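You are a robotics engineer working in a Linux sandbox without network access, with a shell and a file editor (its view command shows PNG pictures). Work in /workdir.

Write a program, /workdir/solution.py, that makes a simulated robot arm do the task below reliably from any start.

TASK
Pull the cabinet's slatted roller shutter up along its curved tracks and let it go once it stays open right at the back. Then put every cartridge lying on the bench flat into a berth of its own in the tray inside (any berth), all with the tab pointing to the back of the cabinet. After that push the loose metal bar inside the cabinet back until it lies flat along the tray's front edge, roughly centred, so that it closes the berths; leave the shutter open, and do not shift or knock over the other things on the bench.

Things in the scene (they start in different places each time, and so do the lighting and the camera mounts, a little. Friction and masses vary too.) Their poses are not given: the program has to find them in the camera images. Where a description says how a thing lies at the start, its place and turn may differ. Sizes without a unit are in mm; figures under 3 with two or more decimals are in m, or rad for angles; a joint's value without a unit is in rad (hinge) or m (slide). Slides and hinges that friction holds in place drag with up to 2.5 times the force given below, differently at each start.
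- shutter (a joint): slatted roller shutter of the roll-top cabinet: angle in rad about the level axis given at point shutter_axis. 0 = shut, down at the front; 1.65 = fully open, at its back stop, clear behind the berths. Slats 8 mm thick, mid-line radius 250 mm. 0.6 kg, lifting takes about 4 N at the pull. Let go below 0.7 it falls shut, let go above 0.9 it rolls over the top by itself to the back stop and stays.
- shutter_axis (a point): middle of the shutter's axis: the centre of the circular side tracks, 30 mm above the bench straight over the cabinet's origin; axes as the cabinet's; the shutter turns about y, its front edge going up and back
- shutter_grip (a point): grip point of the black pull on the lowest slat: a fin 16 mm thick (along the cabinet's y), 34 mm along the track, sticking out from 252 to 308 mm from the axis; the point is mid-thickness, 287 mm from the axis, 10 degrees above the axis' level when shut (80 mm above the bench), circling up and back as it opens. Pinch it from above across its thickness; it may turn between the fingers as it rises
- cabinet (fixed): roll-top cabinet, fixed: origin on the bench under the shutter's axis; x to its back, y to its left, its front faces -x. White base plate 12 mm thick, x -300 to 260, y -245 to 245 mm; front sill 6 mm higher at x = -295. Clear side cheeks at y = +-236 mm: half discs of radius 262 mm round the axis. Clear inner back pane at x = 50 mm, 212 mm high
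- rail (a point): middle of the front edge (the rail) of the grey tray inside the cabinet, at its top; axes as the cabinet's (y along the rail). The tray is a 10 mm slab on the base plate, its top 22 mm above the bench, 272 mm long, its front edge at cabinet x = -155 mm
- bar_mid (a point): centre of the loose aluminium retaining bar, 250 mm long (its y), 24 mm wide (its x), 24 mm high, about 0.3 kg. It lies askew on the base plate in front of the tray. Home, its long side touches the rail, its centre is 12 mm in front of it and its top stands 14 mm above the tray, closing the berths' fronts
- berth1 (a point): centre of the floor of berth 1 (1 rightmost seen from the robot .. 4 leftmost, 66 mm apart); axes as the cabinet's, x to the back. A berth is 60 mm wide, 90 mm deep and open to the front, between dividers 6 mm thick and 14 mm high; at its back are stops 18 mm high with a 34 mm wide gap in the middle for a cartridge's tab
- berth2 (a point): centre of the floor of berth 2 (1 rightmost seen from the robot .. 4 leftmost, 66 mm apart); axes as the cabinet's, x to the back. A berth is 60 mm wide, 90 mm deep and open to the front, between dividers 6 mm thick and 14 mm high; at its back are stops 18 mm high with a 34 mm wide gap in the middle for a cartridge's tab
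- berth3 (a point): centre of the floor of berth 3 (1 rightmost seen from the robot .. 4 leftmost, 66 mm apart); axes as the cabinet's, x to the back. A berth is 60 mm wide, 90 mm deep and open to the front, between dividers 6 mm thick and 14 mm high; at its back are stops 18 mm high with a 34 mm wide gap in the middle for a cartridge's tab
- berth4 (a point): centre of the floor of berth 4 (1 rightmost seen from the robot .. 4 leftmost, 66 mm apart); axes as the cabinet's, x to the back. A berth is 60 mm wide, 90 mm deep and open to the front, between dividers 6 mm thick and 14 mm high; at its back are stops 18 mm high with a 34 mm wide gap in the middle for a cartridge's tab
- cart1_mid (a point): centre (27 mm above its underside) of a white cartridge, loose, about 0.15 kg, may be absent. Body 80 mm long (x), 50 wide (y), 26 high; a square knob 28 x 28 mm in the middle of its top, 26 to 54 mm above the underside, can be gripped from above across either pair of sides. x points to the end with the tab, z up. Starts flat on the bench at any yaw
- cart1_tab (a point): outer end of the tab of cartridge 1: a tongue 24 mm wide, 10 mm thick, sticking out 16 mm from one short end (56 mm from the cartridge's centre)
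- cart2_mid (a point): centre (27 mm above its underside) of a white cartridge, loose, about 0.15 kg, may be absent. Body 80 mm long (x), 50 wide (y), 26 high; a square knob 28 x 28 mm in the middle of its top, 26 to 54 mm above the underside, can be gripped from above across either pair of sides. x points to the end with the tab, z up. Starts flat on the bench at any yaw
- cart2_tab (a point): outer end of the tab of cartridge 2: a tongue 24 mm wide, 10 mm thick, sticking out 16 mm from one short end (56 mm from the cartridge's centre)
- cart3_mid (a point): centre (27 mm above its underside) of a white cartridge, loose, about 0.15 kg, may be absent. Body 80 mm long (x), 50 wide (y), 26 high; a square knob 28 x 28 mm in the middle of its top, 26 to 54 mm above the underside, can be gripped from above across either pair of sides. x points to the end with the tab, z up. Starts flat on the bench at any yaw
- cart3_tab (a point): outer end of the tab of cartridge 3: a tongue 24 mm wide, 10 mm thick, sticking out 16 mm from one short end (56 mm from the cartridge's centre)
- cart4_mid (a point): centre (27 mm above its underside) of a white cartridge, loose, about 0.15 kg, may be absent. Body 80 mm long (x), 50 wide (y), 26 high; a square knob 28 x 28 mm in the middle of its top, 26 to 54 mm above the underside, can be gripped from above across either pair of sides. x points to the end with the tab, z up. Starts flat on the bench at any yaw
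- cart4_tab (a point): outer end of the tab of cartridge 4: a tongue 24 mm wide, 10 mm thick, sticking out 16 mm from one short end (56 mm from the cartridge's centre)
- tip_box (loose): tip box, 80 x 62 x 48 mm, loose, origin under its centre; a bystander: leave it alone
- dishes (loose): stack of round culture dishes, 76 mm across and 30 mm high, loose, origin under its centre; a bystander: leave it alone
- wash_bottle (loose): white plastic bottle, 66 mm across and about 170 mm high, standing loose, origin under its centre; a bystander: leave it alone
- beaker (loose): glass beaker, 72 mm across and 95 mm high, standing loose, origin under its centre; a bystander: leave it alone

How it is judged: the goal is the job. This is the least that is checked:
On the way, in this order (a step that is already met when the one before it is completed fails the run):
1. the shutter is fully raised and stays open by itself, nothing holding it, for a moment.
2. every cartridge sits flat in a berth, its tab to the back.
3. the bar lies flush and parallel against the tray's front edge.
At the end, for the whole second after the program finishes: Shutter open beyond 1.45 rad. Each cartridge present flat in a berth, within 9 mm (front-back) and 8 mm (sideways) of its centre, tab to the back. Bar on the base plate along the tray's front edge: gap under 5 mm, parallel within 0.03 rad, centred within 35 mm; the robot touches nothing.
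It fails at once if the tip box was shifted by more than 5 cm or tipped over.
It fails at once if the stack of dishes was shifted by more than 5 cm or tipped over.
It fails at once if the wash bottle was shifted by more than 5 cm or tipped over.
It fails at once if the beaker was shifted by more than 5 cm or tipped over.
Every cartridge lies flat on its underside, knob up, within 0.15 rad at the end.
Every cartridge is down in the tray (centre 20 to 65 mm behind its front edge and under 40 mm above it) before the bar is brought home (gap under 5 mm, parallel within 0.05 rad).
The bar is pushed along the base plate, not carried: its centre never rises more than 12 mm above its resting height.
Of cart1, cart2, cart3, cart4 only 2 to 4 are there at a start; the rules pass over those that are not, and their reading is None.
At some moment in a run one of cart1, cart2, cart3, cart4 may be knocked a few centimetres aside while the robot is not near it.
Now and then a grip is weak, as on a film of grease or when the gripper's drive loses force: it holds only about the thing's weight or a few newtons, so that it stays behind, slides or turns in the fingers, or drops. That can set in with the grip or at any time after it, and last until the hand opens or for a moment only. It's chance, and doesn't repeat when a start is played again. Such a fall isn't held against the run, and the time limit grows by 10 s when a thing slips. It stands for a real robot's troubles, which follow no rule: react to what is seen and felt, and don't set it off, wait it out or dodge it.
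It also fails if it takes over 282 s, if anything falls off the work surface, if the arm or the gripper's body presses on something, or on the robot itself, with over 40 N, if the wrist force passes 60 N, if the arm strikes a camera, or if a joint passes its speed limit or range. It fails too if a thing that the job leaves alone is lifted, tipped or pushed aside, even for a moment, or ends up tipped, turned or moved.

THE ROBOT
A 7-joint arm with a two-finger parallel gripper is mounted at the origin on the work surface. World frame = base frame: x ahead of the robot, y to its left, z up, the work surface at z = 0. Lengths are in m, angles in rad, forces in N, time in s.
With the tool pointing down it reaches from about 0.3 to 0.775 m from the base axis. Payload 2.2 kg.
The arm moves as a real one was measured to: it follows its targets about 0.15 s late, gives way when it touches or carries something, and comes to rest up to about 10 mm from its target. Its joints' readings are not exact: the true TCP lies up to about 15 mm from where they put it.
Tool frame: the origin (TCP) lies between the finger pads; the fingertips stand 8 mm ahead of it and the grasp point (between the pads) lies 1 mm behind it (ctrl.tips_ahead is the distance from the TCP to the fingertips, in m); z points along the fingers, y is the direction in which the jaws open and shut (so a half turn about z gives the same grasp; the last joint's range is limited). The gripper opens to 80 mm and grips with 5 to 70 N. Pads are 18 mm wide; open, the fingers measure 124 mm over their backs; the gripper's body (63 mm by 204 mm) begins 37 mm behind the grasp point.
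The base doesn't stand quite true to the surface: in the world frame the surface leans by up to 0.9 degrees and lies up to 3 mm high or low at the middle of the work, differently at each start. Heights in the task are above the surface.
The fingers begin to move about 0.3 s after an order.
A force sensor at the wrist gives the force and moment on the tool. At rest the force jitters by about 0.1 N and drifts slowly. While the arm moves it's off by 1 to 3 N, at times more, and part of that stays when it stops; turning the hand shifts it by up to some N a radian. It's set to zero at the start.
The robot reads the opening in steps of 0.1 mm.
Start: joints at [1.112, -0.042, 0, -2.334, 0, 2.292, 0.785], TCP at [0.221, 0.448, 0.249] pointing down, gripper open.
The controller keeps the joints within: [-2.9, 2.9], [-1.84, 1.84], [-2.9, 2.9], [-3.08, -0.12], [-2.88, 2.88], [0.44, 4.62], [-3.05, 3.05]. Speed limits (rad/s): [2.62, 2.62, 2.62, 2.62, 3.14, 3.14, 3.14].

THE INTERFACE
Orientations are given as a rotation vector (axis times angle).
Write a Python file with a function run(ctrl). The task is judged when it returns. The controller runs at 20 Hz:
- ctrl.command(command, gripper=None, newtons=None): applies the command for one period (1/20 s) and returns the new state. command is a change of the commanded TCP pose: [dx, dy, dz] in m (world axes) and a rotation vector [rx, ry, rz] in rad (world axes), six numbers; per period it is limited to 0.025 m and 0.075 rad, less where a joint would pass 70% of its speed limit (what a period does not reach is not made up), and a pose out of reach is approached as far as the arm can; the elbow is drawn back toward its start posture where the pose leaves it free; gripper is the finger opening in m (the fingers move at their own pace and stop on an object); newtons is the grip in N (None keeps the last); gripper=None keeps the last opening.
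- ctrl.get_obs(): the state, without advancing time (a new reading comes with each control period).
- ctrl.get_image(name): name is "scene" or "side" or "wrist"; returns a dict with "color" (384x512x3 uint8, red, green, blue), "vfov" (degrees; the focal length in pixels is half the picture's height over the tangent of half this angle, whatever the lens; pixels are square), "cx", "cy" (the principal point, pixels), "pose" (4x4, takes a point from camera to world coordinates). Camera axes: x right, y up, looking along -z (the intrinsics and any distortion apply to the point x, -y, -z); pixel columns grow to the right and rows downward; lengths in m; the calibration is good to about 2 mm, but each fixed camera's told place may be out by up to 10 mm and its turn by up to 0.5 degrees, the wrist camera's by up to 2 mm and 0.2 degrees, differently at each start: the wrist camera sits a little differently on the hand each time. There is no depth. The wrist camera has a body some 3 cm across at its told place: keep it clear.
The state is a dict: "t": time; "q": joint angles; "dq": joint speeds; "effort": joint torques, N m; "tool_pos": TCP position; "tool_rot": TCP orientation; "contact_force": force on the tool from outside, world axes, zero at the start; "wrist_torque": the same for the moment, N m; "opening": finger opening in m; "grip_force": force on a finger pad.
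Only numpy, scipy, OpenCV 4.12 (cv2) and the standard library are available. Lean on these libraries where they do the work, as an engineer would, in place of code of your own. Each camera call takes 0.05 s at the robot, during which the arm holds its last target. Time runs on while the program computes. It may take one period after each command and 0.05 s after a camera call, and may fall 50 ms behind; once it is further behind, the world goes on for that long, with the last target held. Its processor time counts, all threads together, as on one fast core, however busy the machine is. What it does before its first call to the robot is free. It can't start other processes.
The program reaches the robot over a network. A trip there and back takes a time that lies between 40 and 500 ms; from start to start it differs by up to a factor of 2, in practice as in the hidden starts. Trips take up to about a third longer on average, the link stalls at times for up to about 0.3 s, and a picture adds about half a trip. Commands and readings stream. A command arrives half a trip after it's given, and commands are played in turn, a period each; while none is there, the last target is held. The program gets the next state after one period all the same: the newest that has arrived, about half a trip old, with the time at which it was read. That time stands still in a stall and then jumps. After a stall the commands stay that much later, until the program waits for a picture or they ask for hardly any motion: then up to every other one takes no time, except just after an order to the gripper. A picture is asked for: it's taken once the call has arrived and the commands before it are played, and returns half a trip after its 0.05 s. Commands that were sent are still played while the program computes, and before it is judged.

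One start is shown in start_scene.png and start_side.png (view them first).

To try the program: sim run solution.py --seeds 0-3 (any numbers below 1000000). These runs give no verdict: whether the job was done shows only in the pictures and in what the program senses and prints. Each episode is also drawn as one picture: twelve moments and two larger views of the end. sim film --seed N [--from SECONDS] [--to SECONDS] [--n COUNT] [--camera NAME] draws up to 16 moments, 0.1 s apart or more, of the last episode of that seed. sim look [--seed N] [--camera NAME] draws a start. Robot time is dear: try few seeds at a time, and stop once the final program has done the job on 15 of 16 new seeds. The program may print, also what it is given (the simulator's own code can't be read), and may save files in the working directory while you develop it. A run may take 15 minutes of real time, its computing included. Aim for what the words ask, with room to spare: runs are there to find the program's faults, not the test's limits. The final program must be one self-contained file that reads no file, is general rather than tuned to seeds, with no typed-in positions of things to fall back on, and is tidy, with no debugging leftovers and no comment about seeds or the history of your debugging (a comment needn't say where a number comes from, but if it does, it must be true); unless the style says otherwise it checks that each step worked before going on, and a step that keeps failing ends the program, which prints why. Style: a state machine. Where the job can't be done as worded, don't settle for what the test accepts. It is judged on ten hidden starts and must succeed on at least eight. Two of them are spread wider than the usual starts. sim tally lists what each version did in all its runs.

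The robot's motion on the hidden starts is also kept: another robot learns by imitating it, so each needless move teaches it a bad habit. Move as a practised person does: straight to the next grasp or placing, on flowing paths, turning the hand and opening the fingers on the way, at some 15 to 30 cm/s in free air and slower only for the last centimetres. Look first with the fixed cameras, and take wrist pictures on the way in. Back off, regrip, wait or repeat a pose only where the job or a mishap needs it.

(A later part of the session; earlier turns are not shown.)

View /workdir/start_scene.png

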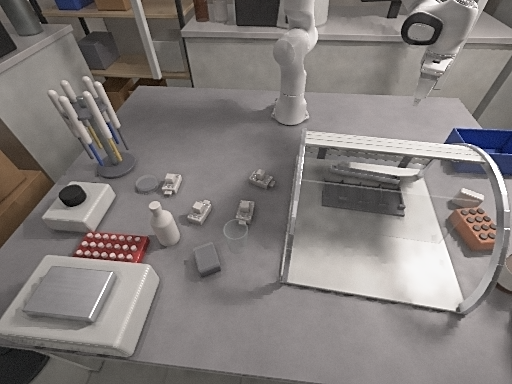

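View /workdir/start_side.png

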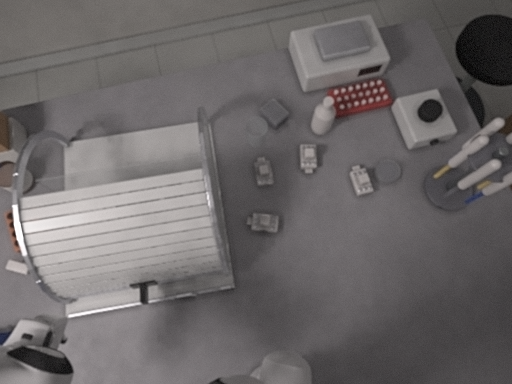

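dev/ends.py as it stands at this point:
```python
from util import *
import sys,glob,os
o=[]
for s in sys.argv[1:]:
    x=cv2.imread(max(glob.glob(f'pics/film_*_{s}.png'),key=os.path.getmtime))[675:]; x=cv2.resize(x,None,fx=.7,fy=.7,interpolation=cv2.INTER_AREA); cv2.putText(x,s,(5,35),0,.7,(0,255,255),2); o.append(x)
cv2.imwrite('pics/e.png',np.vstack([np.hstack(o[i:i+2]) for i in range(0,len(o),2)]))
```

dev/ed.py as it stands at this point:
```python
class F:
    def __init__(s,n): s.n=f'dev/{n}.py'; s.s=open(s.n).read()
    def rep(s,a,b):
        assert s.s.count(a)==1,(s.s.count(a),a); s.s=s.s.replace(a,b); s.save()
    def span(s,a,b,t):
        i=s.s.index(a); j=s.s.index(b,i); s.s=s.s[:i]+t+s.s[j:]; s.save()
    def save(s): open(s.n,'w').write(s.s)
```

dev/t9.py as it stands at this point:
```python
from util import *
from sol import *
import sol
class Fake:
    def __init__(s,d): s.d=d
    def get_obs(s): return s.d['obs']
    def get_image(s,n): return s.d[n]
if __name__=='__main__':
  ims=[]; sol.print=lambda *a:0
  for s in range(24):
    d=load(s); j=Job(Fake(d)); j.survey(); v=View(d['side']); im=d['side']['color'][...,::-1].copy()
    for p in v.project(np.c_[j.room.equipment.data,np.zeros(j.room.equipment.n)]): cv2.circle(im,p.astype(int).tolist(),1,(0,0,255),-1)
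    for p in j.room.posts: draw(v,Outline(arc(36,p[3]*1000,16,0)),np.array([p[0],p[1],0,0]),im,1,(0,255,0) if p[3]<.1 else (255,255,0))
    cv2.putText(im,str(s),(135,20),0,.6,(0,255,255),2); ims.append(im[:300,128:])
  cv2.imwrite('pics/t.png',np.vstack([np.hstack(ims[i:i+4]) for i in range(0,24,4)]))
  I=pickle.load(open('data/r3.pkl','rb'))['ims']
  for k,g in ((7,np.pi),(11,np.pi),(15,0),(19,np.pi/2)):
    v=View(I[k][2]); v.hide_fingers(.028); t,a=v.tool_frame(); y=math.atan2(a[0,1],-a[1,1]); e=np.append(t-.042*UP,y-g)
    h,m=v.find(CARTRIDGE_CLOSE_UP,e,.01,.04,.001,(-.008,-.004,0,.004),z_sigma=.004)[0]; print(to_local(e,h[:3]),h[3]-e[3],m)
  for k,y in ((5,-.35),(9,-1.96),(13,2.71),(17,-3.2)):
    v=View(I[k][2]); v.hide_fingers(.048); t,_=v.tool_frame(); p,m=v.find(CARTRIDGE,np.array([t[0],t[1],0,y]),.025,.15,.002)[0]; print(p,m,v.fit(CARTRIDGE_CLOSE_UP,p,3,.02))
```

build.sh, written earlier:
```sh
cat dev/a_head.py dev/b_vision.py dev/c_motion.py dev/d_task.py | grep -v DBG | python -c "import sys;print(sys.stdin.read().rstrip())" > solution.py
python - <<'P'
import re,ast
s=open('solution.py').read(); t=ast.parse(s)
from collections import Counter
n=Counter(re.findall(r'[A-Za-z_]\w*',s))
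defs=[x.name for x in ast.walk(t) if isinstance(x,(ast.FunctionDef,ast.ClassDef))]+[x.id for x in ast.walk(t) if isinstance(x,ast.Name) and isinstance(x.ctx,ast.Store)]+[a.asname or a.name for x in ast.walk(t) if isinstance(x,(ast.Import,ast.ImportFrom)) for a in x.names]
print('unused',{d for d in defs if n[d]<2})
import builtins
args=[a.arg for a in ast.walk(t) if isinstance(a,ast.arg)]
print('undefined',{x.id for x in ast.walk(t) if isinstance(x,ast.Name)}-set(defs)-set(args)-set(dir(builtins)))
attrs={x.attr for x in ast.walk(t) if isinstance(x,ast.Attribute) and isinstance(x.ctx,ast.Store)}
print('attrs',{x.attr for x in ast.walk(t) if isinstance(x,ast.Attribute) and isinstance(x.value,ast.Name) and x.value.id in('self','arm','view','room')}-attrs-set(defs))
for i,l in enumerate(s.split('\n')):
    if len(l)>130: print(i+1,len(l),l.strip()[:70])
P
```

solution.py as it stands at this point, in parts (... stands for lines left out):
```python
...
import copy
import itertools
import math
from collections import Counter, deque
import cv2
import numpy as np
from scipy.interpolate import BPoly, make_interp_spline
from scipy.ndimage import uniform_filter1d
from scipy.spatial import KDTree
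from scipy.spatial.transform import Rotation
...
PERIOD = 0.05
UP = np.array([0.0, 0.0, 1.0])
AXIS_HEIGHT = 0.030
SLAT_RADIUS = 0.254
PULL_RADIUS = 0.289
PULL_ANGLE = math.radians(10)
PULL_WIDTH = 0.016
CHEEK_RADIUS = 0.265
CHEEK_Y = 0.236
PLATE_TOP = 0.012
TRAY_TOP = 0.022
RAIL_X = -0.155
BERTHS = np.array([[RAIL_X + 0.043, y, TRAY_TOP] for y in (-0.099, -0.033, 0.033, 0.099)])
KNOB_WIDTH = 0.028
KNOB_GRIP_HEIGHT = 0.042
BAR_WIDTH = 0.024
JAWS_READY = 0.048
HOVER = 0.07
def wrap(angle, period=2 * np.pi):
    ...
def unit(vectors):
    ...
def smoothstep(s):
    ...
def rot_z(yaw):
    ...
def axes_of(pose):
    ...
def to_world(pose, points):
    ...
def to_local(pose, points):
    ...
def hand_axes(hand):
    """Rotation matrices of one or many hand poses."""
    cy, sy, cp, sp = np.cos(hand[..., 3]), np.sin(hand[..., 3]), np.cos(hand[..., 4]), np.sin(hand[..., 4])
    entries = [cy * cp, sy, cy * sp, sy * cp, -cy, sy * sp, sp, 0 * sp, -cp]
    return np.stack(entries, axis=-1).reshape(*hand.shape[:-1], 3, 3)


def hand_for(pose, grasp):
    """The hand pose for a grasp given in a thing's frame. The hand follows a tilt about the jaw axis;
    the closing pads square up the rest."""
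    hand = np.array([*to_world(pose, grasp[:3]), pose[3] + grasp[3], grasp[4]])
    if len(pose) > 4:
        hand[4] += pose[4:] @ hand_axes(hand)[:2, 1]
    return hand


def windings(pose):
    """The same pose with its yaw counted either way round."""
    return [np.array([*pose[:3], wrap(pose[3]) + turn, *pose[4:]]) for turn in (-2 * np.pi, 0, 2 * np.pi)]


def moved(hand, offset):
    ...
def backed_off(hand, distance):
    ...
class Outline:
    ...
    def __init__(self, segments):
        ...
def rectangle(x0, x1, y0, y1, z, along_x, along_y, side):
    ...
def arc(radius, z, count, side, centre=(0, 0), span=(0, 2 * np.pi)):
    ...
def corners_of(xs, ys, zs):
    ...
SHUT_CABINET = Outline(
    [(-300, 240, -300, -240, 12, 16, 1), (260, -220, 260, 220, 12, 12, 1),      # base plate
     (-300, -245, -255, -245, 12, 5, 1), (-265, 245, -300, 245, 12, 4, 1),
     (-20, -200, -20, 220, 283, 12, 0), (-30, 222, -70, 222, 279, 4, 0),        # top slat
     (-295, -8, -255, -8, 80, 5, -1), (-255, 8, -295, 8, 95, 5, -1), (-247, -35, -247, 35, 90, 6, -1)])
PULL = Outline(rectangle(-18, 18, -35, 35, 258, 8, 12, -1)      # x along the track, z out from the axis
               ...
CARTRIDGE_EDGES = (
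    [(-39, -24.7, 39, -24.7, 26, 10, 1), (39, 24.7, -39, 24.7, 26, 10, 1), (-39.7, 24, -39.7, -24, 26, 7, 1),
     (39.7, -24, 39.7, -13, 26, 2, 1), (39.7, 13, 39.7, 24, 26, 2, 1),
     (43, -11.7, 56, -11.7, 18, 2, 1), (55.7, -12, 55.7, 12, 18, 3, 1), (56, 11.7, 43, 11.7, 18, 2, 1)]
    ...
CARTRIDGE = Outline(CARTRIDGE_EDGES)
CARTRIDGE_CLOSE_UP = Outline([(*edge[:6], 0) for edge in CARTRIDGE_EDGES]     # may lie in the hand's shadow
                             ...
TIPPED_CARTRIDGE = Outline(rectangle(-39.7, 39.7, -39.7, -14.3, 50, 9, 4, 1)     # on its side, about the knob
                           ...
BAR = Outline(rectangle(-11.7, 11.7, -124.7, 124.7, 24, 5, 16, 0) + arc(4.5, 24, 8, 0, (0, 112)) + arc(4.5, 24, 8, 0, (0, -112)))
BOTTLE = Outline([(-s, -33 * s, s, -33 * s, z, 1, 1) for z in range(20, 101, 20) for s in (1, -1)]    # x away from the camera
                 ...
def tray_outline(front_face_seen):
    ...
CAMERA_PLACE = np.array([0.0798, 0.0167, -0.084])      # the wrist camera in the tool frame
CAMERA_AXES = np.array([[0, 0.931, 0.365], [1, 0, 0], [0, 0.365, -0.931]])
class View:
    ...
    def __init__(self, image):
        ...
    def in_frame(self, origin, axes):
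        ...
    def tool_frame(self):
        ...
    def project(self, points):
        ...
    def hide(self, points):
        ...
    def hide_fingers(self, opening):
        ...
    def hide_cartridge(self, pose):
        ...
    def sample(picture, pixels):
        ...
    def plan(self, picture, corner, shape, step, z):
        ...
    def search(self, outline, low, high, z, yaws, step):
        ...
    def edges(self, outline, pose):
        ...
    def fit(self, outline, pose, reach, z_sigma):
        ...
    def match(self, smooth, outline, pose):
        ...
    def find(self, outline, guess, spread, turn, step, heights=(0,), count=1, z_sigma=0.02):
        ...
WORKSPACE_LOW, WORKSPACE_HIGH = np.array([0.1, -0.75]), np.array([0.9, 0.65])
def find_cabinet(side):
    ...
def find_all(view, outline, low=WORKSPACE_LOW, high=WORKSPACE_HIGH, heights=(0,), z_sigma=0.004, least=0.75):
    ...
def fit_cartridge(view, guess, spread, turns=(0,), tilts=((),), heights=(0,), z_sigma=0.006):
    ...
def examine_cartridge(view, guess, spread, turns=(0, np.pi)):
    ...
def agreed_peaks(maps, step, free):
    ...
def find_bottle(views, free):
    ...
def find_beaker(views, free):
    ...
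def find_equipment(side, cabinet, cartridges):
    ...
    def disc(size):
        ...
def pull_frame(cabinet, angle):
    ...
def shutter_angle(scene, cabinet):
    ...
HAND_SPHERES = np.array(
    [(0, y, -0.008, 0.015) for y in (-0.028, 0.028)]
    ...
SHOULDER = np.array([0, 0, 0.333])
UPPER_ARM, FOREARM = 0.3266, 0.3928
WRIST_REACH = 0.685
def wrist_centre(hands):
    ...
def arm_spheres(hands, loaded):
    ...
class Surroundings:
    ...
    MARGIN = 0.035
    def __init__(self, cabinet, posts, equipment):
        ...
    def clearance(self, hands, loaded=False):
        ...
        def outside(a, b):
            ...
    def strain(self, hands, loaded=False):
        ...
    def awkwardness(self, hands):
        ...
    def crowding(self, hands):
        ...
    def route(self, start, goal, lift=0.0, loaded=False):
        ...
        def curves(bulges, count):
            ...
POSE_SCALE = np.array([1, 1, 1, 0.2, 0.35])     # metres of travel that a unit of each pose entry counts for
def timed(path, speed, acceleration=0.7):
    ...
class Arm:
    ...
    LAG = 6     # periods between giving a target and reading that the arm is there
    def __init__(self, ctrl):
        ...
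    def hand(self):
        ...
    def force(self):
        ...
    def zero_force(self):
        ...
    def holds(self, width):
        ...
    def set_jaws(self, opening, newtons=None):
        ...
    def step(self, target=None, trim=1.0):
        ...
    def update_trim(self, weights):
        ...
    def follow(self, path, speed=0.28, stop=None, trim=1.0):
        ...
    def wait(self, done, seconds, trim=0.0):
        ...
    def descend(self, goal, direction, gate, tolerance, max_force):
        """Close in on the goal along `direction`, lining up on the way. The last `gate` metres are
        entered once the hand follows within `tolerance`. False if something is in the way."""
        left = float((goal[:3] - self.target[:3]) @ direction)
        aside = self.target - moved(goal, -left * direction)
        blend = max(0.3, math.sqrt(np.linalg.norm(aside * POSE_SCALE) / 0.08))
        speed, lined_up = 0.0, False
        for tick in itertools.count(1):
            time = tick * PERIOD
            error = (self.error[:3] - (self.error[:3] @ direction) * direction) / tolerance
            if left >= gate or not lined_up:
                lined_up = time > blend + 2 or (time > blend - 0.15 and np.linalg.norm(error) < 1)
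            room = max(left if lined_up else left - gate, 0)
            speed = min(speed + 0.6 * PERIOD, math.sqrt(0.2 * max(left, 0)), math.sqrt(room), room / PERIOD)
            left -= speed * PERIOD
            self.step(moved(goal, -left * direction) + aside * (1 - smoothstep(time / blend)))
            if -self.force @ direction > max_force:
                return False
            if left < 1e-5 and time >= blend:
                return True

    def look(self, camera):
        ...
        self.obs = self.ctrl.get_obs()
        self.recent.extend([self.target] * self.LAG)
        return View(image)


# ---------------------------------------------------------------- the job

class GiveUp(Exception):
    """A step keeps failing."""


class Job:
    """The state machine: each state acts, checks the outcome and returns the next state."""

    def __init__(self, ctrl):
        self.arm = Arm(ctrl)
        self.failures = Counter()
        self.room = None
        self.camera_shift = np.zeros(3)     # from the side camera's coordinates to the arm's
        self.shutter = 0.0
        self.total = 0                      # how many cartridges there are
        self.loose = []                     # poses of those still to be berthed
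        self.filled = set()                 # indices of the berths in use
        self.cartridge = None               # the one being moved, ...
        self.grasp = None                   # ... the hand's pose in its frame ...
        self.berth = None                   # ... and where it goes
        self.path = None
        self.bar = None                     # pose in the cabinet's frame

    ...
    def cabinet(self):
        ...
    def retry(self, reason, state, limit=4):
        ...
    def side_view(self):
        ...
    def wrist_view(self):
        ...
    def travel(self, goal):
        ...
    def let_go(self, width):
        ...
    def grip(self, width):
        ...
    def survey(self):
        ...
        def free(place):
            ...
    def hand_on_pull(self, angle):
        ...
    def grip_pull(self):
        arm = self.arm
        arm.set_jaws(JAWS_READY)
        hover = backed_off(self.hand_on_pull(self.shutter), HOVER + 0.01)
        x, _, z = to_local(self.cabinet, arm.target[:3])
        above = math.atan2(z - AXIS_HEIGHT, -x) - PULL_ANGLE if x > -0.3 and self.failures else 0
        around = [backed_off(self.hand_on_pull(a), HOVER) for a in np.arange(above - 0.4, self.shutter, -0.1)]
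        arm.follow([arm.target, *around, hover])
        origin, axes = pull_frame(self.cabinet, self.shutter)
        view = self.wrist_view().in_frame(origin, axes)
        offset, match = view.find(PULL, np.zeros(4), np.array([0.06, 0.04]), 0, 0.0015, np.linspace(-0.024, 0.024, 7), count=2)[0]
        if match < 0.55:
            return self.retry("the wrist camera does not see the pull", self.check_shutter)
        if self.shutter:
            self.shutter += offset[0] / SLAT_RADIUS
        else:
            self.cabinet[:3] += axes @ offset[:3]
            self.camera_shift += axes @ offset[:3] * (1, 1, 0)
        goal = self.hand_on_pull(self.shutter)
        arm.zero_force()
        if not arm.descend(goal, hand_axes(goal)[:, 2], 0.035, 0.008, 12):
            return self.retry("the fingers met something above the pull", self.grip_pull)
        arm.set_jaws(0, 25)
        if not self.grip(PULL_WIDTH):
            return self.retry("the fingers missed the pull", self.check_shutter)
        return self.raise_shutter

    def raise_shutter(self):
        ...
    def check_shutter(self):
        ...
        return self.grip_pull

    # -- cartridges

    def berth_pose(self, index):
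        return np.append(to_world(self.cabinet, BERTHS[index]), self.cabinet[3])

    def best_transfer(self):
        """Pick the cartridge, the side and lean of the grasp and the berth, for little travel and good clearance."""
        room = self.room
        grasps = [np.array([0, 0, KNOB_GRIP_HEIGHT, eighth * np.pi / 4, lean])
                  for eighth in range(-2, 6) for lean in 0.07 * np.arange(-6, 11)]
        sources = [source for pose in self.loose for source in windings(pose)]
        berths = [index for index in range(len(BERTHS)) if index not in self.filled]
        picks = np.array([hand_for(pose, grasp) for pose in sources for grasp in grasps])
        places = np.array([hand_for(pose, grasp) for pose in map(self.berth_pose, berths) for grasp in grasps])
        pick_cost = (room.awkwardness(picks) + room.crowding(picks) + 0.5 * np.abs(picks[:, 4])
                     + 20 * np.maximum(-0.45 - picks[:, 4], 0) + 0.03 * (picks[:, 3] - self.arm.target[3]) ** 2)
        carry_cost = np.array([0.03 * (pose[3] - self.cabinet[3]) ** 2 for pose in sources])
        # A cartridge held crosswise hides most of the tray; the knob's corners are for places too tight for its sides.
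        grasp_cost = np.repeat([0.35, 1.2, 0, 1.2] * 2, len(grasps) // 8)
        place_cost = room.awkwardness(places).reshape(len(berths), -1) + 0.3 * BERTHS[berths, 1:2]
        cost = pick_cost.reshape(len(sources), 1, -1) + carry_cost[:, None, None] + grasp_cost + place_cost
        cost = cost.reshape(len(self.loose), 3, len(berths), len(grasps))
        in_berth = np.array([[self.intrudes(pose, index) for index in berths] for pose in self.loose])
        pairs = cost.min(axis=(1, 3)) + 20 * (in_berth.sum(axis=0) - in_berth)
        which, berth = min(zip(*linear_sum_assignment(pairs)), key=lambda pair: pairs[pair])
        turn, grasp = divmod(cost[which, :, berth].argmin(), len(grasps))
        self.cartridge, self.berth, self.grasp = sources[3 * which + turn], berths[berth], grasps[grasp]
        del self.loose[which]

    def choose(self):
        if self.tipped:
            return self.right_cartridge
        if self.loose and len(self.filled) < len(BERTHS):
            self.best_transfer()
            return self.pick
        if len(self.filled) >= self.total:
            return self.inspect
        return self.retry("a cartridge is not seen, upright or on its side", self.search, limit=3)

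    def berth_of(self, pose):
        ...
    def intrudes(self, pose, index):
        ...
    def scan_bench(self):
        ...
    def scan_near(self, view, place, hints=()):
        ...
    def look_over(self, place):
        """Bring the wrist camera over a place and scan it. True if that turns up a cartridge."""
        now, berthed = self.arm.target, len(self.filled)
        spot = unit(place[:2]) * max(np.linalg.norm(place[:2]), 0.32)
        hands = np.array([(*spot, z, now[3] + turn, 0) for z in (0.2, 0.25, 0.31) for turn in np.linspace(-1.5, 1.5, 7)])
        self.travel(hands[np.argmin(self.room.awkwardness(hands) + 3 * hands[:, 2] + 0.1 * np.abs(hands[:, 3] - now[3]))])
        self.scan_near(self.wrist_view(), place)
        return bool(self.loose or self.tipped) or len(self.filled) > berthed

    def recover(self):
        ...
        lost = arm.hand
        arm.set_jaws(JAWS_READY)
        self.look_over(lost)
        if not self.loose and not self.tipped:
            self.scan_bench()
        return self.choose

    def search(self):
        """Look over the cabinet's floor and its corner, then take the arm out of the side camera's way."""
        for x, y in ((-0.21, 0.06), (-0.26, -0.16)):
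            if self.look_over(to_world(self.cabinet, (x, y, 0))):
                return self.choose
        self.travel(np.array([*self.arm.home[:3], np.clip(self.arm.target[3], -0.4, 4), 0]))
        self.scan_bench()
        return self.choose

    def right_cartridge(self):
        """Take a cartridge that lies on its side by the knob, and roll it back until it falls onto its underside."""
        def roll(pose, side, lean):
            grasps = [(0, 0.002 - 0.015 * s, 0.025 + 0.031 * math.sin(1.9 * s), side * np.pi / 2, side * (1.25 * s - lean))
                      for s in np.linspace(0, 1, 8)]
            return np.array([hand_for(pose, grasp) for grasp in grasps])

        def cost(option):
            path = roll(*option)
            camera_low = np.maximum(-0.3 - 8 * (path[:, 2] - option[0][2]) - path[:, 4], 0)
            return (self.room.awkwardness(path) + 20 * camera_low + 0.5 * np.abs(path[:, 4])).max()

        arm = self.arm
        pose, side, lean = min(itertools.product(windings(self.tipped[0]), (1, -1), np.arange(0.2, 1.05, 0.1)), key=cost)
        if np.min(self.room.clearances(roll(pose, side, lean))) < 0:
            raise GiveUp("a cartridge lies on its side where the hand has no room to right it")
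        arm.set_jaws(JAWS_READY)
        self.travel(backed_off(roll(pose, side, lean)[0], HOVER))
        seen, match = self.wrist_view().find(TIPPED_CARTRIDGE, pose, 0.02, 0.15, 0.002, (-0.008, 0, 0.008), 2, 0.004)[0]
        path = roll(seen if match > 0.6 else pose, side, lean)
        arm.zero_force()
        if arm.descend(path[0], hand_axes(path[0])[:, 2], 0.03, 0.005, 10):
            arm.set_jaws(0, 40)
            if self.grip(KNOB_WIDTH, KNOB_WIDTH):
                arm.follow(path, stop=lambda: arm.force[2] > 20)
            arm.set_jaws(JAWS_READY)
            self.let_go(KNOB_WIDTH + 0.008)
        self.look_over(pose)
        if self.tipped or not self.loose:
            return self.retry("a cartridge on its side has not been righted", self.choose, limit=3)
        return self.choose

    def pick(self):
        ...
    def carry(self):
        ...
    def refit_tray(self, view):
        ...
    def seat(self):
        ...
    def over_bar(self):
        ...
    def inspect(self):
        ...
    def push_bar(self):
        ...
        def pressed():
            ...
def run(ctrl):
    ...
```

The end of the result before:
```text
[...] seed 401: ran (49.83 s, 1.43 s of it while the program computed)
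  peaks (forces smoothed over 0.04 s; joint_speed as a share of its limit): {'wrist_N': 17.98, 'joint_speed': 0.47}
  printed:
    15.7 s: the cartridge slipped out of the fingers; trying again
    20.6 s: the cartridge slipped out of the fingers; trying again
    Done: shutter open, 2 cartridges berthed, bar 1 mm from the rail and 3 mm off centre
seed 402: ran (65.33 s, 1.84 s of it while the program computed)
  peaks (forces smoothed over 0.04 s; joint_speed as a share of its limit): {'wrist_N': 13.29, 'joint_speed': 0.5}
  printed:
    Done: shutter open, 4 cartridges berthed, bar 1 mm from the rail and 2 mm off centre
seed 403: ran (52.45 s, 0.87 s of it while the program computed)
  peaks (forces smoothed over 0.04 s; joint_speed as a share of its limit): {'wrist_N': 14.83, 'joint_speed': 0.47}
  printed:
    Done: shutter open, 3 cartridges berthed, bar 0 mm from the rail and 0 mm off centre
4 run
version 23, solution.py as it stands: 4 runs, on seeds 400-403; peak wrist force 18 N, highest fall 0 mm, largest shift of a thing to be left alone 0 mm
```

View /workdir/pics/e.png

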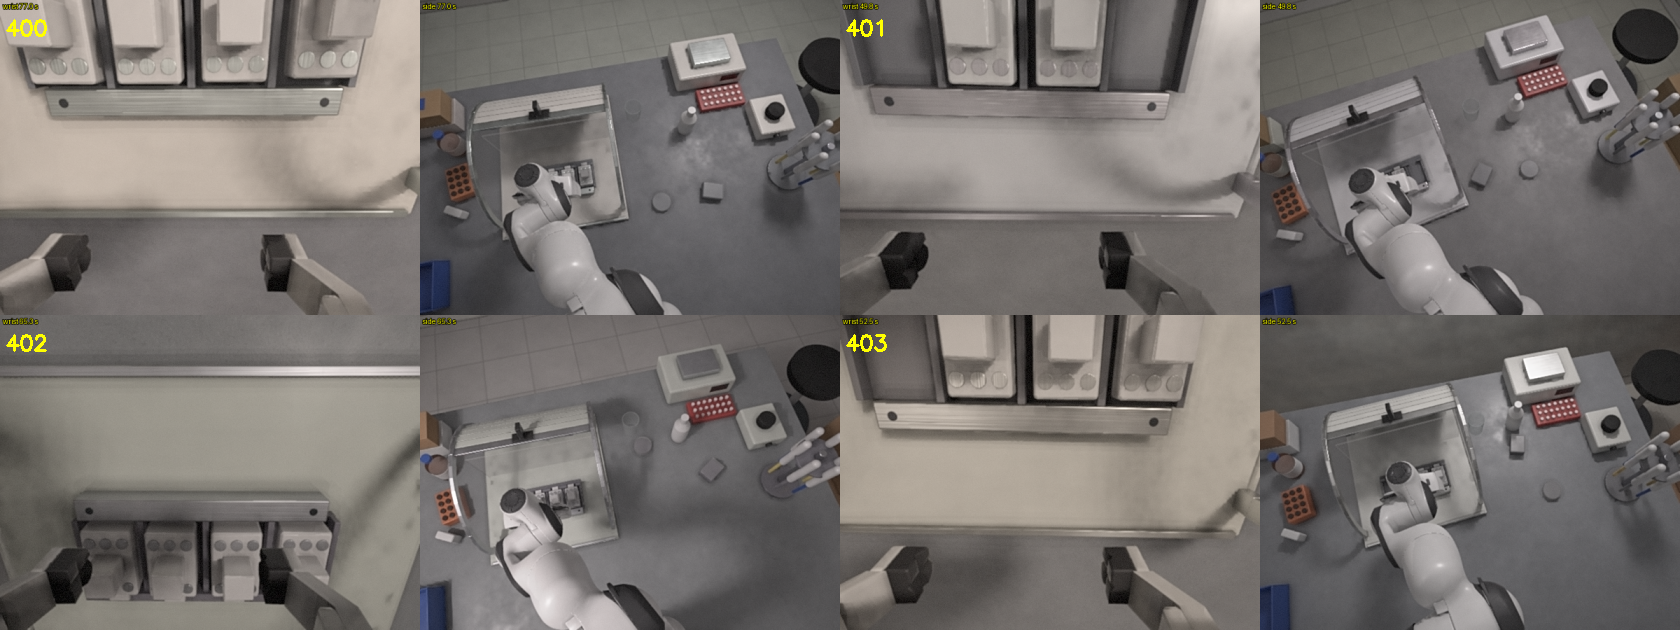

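```bash
cd /workdir && p=$(sim film --seed 400 --from 56 --to 71 --n 8 --camera wrist | awk '{print $2}'); cp $p pics/t.png; sim run solution.py --seeds 404-407 | grep -v drawn; python dev/ends.py 404 405 406 407; sim tally | tail -1
```

View /workdir/pics/t.png

View /workdir/pics/e.png

```text
seed 404: ran (54.48 s, 1.23 s of it while the program computed)
  peaks (forces smoothed over 0.04 s; joint_speed as a share of its limit): {'wrist_N': 17.41, 'joint_speed': 0.5}
  printed:
    Done: shutter open, 3 cartridges berthed, bar 1 mm from the rail and 4 mm off centre
seed 405: ran (59.24 s, 1.73 s of it while the program computed)
  peaks (forces smoothed over 0.04 s; joint_speed as a share of its limit): {'wrist_N': 14.62, 'joint_speed': 0.54}
  printed:
    15.9 s: the cartridge slipped out of the fingers; trying again
    Done: shutter open, 3 cartridges berthed, bar 0 mm from the rail and 0 mm off centre
seed 406: stopped at 67.33 s: the arm or the gripper's body pressed on something with over 40 N (arm wrist1 on cheek_r) (67.33 s, 5.2 s of it while the program computed)
  peaks (forces smoothed over 0.04 s; joint_speed as a share of its limit): {'wrist_N': 22.0, 'joint_speed': 0.51}
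  printed:
    40.0 s: the cartridge slipped out of the fingers; trying again
    43.1 s: a cartridge is not seen, upright or on its side; trying again
    57.8 s: the fingers met something above the knob; trying again
    61.4 s: the fingers met something above the knob; trying again
    64.4 s: the fingers met something above the knob; trying again
seed 407: ran (62.85 s, 1.9 s of it while the program computed)
  peaks (forces smoothed over 0.04 s; joint_speed as a share of its limit): {'wrist_N': 12.56, 'joint_speed': 0.45}
  printed:
    47.1 s: a cartridge does not sit in its berth; trying again
    Done: shutter open, 3 cartridges berthed, bar 0 mm from the rail and 3 mm off centre
4 run
version 23, solution.py as it stands: 8 runs, on seeds 400-407; peak wrist force 22 N, highest fall 2 mm, largest shift of a thing to be left alone 0 mm
```

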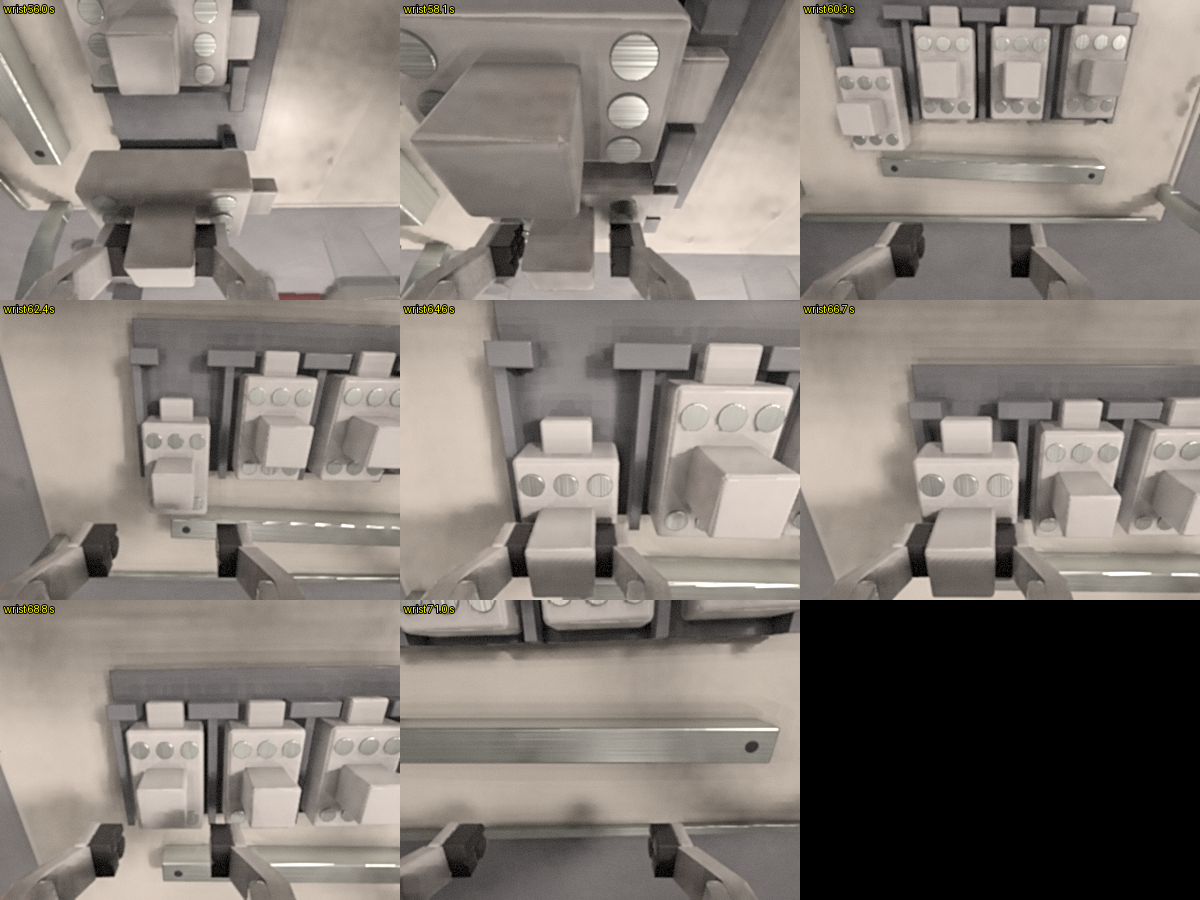

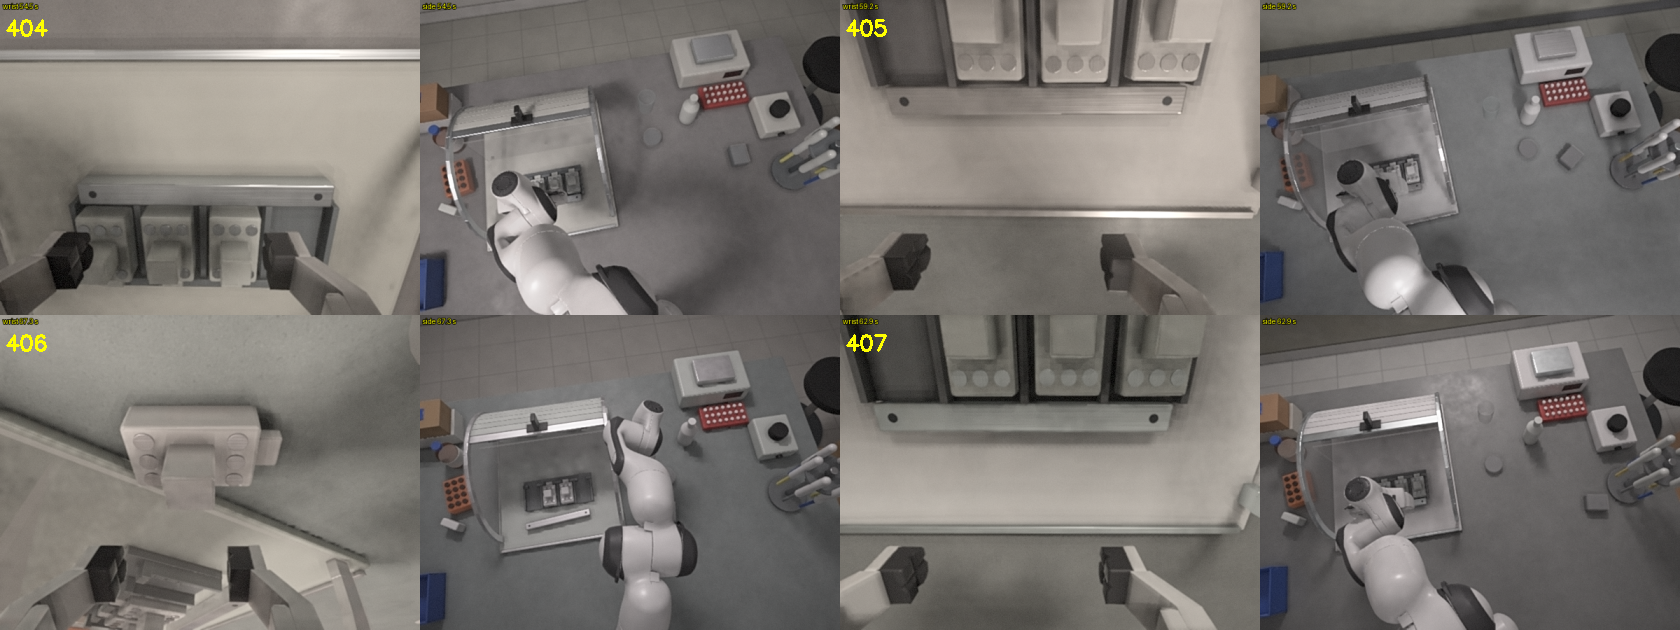

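```bash
cd /workdir && p=$(sim film --seed 406 --from 36.5 --to 42.5 --n 16 --camera wrist | awk '{print $2}'); cp $p pics/t.png;  p=$(sim film --seed 406 --from 20 --to 65 --n 16 --camera side | awk '{print $2}'); cp $p pics/d.png; p=$(sim film --seed 406 --from 57.8 --to 67.3 --n 2 --camera scene | awk '{print $2}'); cp $p pics/e.png
```

View /workdir/pics/t.png

View /workdir/pics/d.png

View /workdir/pics/e.png

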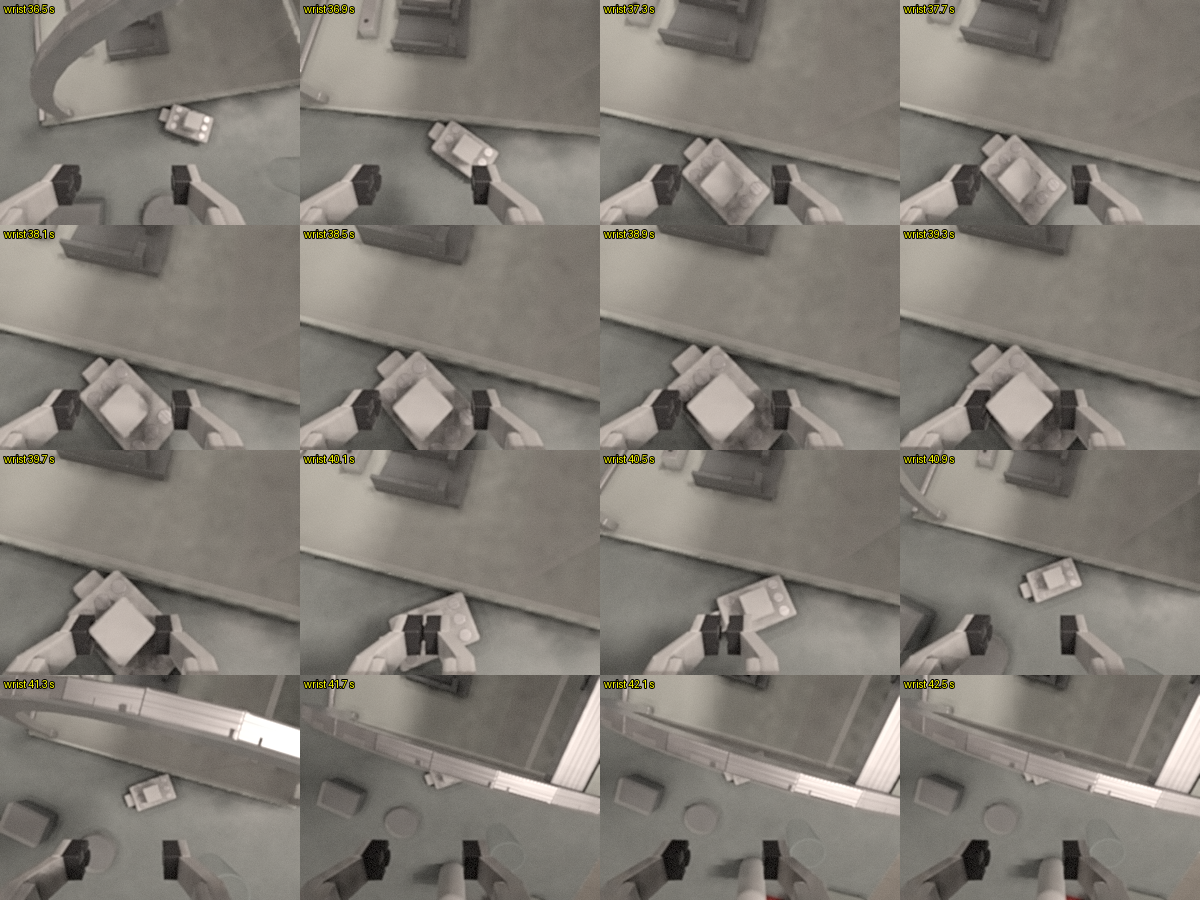

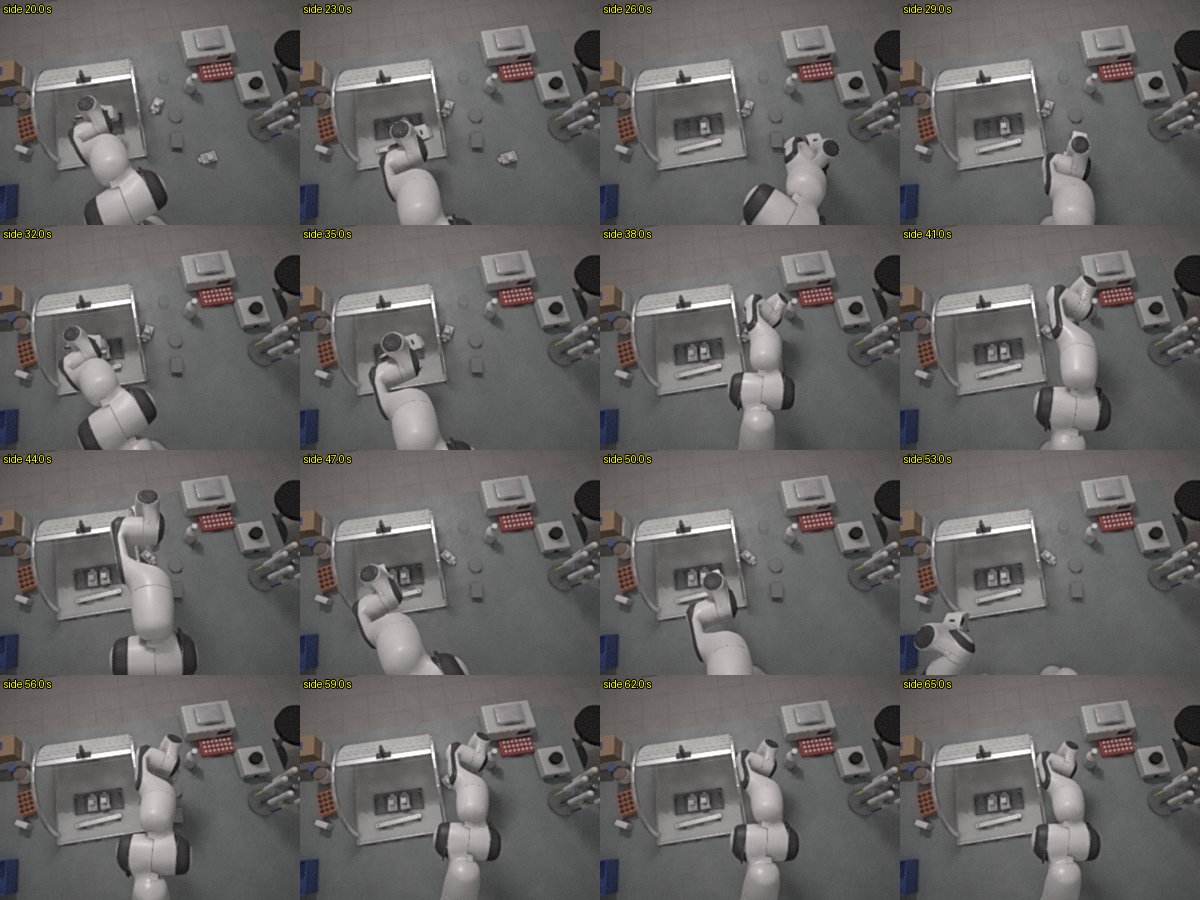

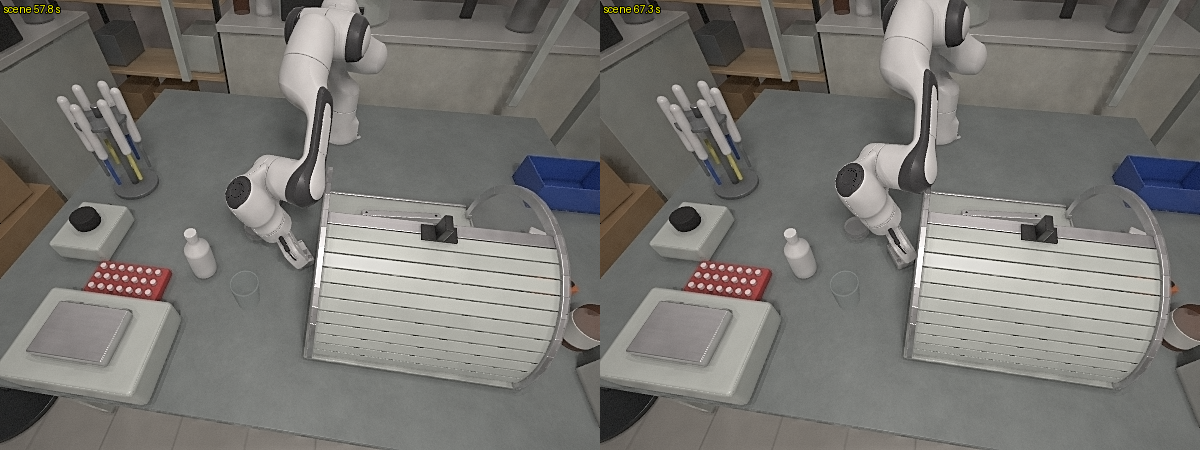

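```bash
cd /workdir && cat > dev/e18.py <<'E'
from ed import F
c=F('c_motion'); d=F('d_task')
c.rep("        speed, lined_up = 0.0, False\n","        speed, lined_up, trim = 0.0, False, self.trim\n")
c.rep("            if time > 0.45:\n","            if time > 0.45 and np.linalg.norm(self.force) < 5:\n")
c.rep("""            if -self.force @ direction > max_force:
""","""            if -self.force @ direction > max_force or np.linalg.norm(self.force) > 15:
                self.trim = trim
""")
d.span("    def best_transfer(","    def choose(",'''    def best_transfer(self, sides):
        """The cartridge, grasp and berth that give little travel and good clearance, with `sides` grasp directions to
        choose from. Returns the worst cost among all the loose cartridges, then index, pose, grasp and berth."""
        room, berths = self.room, self.free_berths
        yaws = np.linspace(-np.pi / 2, 1.5 * np.pi, sides, endpoint=False)
        grasps = np.array([(0, 0, KNOB_GRIP_HEIGHT, yaw, lean) for yaw in yaws for lean in 0.07 * np.arange(-6, 11)])
        sources = [source for pose in self.loose for source in windings(pose)]
        picks = np.vstack([hand_for(pose, grasps) for pose in sources])
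        places = np.vstack([hand_for(self.berth_pose(index), grasps) for index in berths])
        pick_cost = (room.awkwardness(picks) + room.crowding(picks) + 0.5 * np.abs(picks[:, 4])
                     + 20 * np.maximum(-0.45 - picks[:, 4], 0) + 0.03 * (picks[:, 3] - self.arm.target[3]) ** 2)
        for hand in self.refused:
            pick_cost += 5 * (np.linalg.norm((picks - hand) * POSE_SCALE, axis=1) < 0.045)
        carry_cost = np.array([0.03 * (pose[3] - self.cabinet[3]) ** 2 for pose in sources])
        # A cartridge held crosswise hides most of the tray.
        grasp_cost = np.where(np.abs(np.sin(2 * grasps[:, 3])) > 0.1, CORNER_GRIP_COST, 0.35 * np.sin(grasps[:, 3]) ** 2)
        place_cost = room.awkwardness(places).reshape(len(berths), -1) + 0.3 * BERTHS[berths, 1:2]
        cost = pick_cost.reshape(len(sources), 1, -1) + carry_cost[:, None, None] + grasp_cost + place_cost
        cost = cost.reshape(len(self.loose), 3, len(berths), len(grasps))
        in_berth = np.array([[self.intrudes(pose, index) for index in berths] for pose in self.loose])
        pairs = cost.min(axis=(1, 3)) + 20 * (in_berth.sum(axis=0) - in_berth)
        assignment = linear_sum_assignment(pairs)
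        which, berth = min(zip(*assignment), key=lambda pair: pairs[pair])
        turn, grasp = divmod(cost[which, :, berth].argmin(), len(grasps))
        return pairs[assignment].max(), which, sources[3 * which + turn], grasps[grasp], berths[berth]

''')
d.rep("""            self.best_transfer()
""","""            transfer = self.best_transfer(4)
            if transfer[0] > CORNER_GRIP_COST:
                transfer = self.best_transfer(24)
            _, which, self.cartridge, self.grasp, self.berth = transfer
            del self.loose[which]
            print('DBG choice', self.cartridge, self.berth, self.grasp[3:], transfer[0], self.room.clearances(hand_for(self.cartridge, self.grasp)))
            if min(self.room.clearances(hand_for(self.cartridge, self.grasp))) < -0.01:
                raise GiveUp("a cartridge lies where the hand has no room to take it")
""")
d.rep("class GiveUp(","CORNER_GRIP_COST = 1.2      # a knob is taken by its corners only where its sides cost more than this\n\n\nclass GiveUp(")
d.rep("        self.path = None\n","        self.path = None\n        self.refused = []                   # hand poses at which a pick met an obstacle\n")
d.rep("""        arm.zero_force()
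        if not arm.descend(goal, -UP, 0.026, 0.005, 10):
            return self.retry("the fingers met something above the knob", self.pick)
""","""        arm.zero_force()
        if not arm.descend(goal, -UP, 0.026, 0.005, 10):
            self.refused.append(goal)
            self.loose.append(pose)
            return self.retry("the hand met something on its way to the knob", self.choose)
""")
d.span("        spot = unit(place[:2])","        self.scan_near(self.wrist_view(), place)",'''        spot = unit(place[:2]) * max(np.linalg.norm(place[:2]), 0.32)
        options = np.array(list(itertools.product((0.15, 0.21, 0.27), np.linspace(-1.5, 1.5, 7), (0, now[4]))))
        hands = np.array([backed_off(np.array([*spot, 0.05, now[3] + turn, lean]), distance) for distance, turn, lean in options])
        self.travel(hands[np.argmin(self.room.awkwardness(hands) + np.abs(options) @ (5, 0.1, 0.1))])
''')
d.span("    def search(self):","        self.travel(np.array([*self.arm.home",'''    def search(self):
        """Look over the cabinet's floor if the hand is there, then take the arm out of the side camera's way."""
        if self.room.inside(self.arm.target):
            for x, y in ((-0.21, 0.06), (-0.26, -0.16)):
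                if self.look_over(to_world(self.cabinet, (x, y, 0))):
                    return self.choose
''')
a=F('a_head')
a.span("def hand_for(","def windings(",'''def hand_for(pose, grasp):
    """Hand poses for one or many grasps given in a thing's frame. The hand follows a tilt about the jaw axis;
    the closing pads square up the rest."""
    hand = np.concatenate([to_world(pose, grasp[..., :3]), grasp[..., 3:] + (pose[3], 0)], axis=-1)
    if len(pose) > 4:
        hand[..., 4] += hand_axes(hand)[..., :2, 1] @ pose[4:]
    return hand


''')
E
python dev/e18.py; bash dev/build.sh; cat > dev/t28.py <<'E'
from t9 import *
import time
sol.print=lambda *a:0
for s in (1,6,20):
  j=Job(Fake(load(s))); j.survey(); j.arm.target=hand_for(j.berth_pose(1),np.array([0,0,.04,0,0])); j.filled={1,2}
  for x in (-.15,-.03):
    o=''
    for yaw in np.arange(0,3.14,.35):
        y=-.245-.04*abs(np.sin(yaw))-.025*abs(np.cos(yaw)); j.loose=[np.append(to_world(j.cabinet,(x,y,0)),yaw+j.cabinet[3])]; t=time.time()
        try: j.choose()
        except GiveUp: o+='!'
        o+=' | %3d %+.2f %3d/%3d'%(round(np.degrees(j.grasp[3])),j.grasp[4],*np.multiply(j.room.clearances(hand_for(j.cartridge,j.grasp)),1e3))
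    print(s,x,o,'%.2fs'%(time.time()-t))
E
python dev/t28.py
cat > dev/inject3.py <<'E'

_bt=Job.best_transfer; _off=[.2618,-.5236,.5236,-.2618]
def bt(self,sides):
    r=list(_bt(self,4)); r[0]=0; r[3]=r[3]+[0,0,0,_off[len(self.filled)],0]; r[3][4]=[.45,.3,-.3,.1][len(self.filled)]; return r
Job.best_transfer=bt
E
```

```text
unused {'run'}
undefined set()
attrs set()
1 -0.15  |  90 +0.14  -3/191 |  90 +0.70   1/134 |  30 +0.70  21/164 |   0 +0.70   9/169 |   0 +0.70  16/158 |   0 +0.70  11/142 |   0 +0.70   9/121 | -60 +0.70  17/158 | 105 -0.42  13/170 0.05s
1 -0.03  |  90 +0.70  -4/ 78 |  90 +0.70   1/ 72 |  30 +0.70  21/ 65 |   0 +0.70   9/ 69 |   0 +0.70  16/ 65 |   0 +0.70  11/ 66 |   0 +0.70   9/ 61 | -60 +0.70  17/ 64 | -60 +0.70   4/ 71 0.05s
6 -0.15  |  90 +0.14  -3/185 |  90 +0.70   1/151 |  30 +0.70  21/165 |   0 +0.70   9/170 |   0 +0.70  16/159 |   0 +0.70  11/153 |   0 +0.70   9/147 | -60 +0.70  17/159 | 105 -0.35  10/170 0.05s
6 -0.03  |  90 +0.70  -4/ 71 |  90 +0.70   1/ 65 |  30 +0.70  21/ 60 |   0 +0.70   9/ 64 |   0 +0.70  16/ 57 |   0 +0.70  11/ 58 |   0 +0.70   9/ 60 | -60 +0.70  17/ 56 | -60 +0.70   4/ 62 0.05s
20 -0.15  |  90 +0.14  -3/175 |  90 +0.70   1/139 |  30 +0.70  21/151 |   0 +0.70   9/155 |   0 +0.70  16/145 |   0 +0.70  11/139 |   0 +0.70   9/135 | -60 +0.70  17/144 | 120 -0.42  11/160 0.05s
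20 -0.03  |  90 +0.70  -4/ 63 |  90 +0.70   1/ 61 |  30 +0.70  21/ 49 |   0 +0.70   9/ 53 |   0 +0.70  16/ 48 |   0 +0.70  11/ 51 |   0 +0.70   9/ 51 | -60 +0.70  17/ 48 | -60 +0.70   4/ 56 0.07s
```

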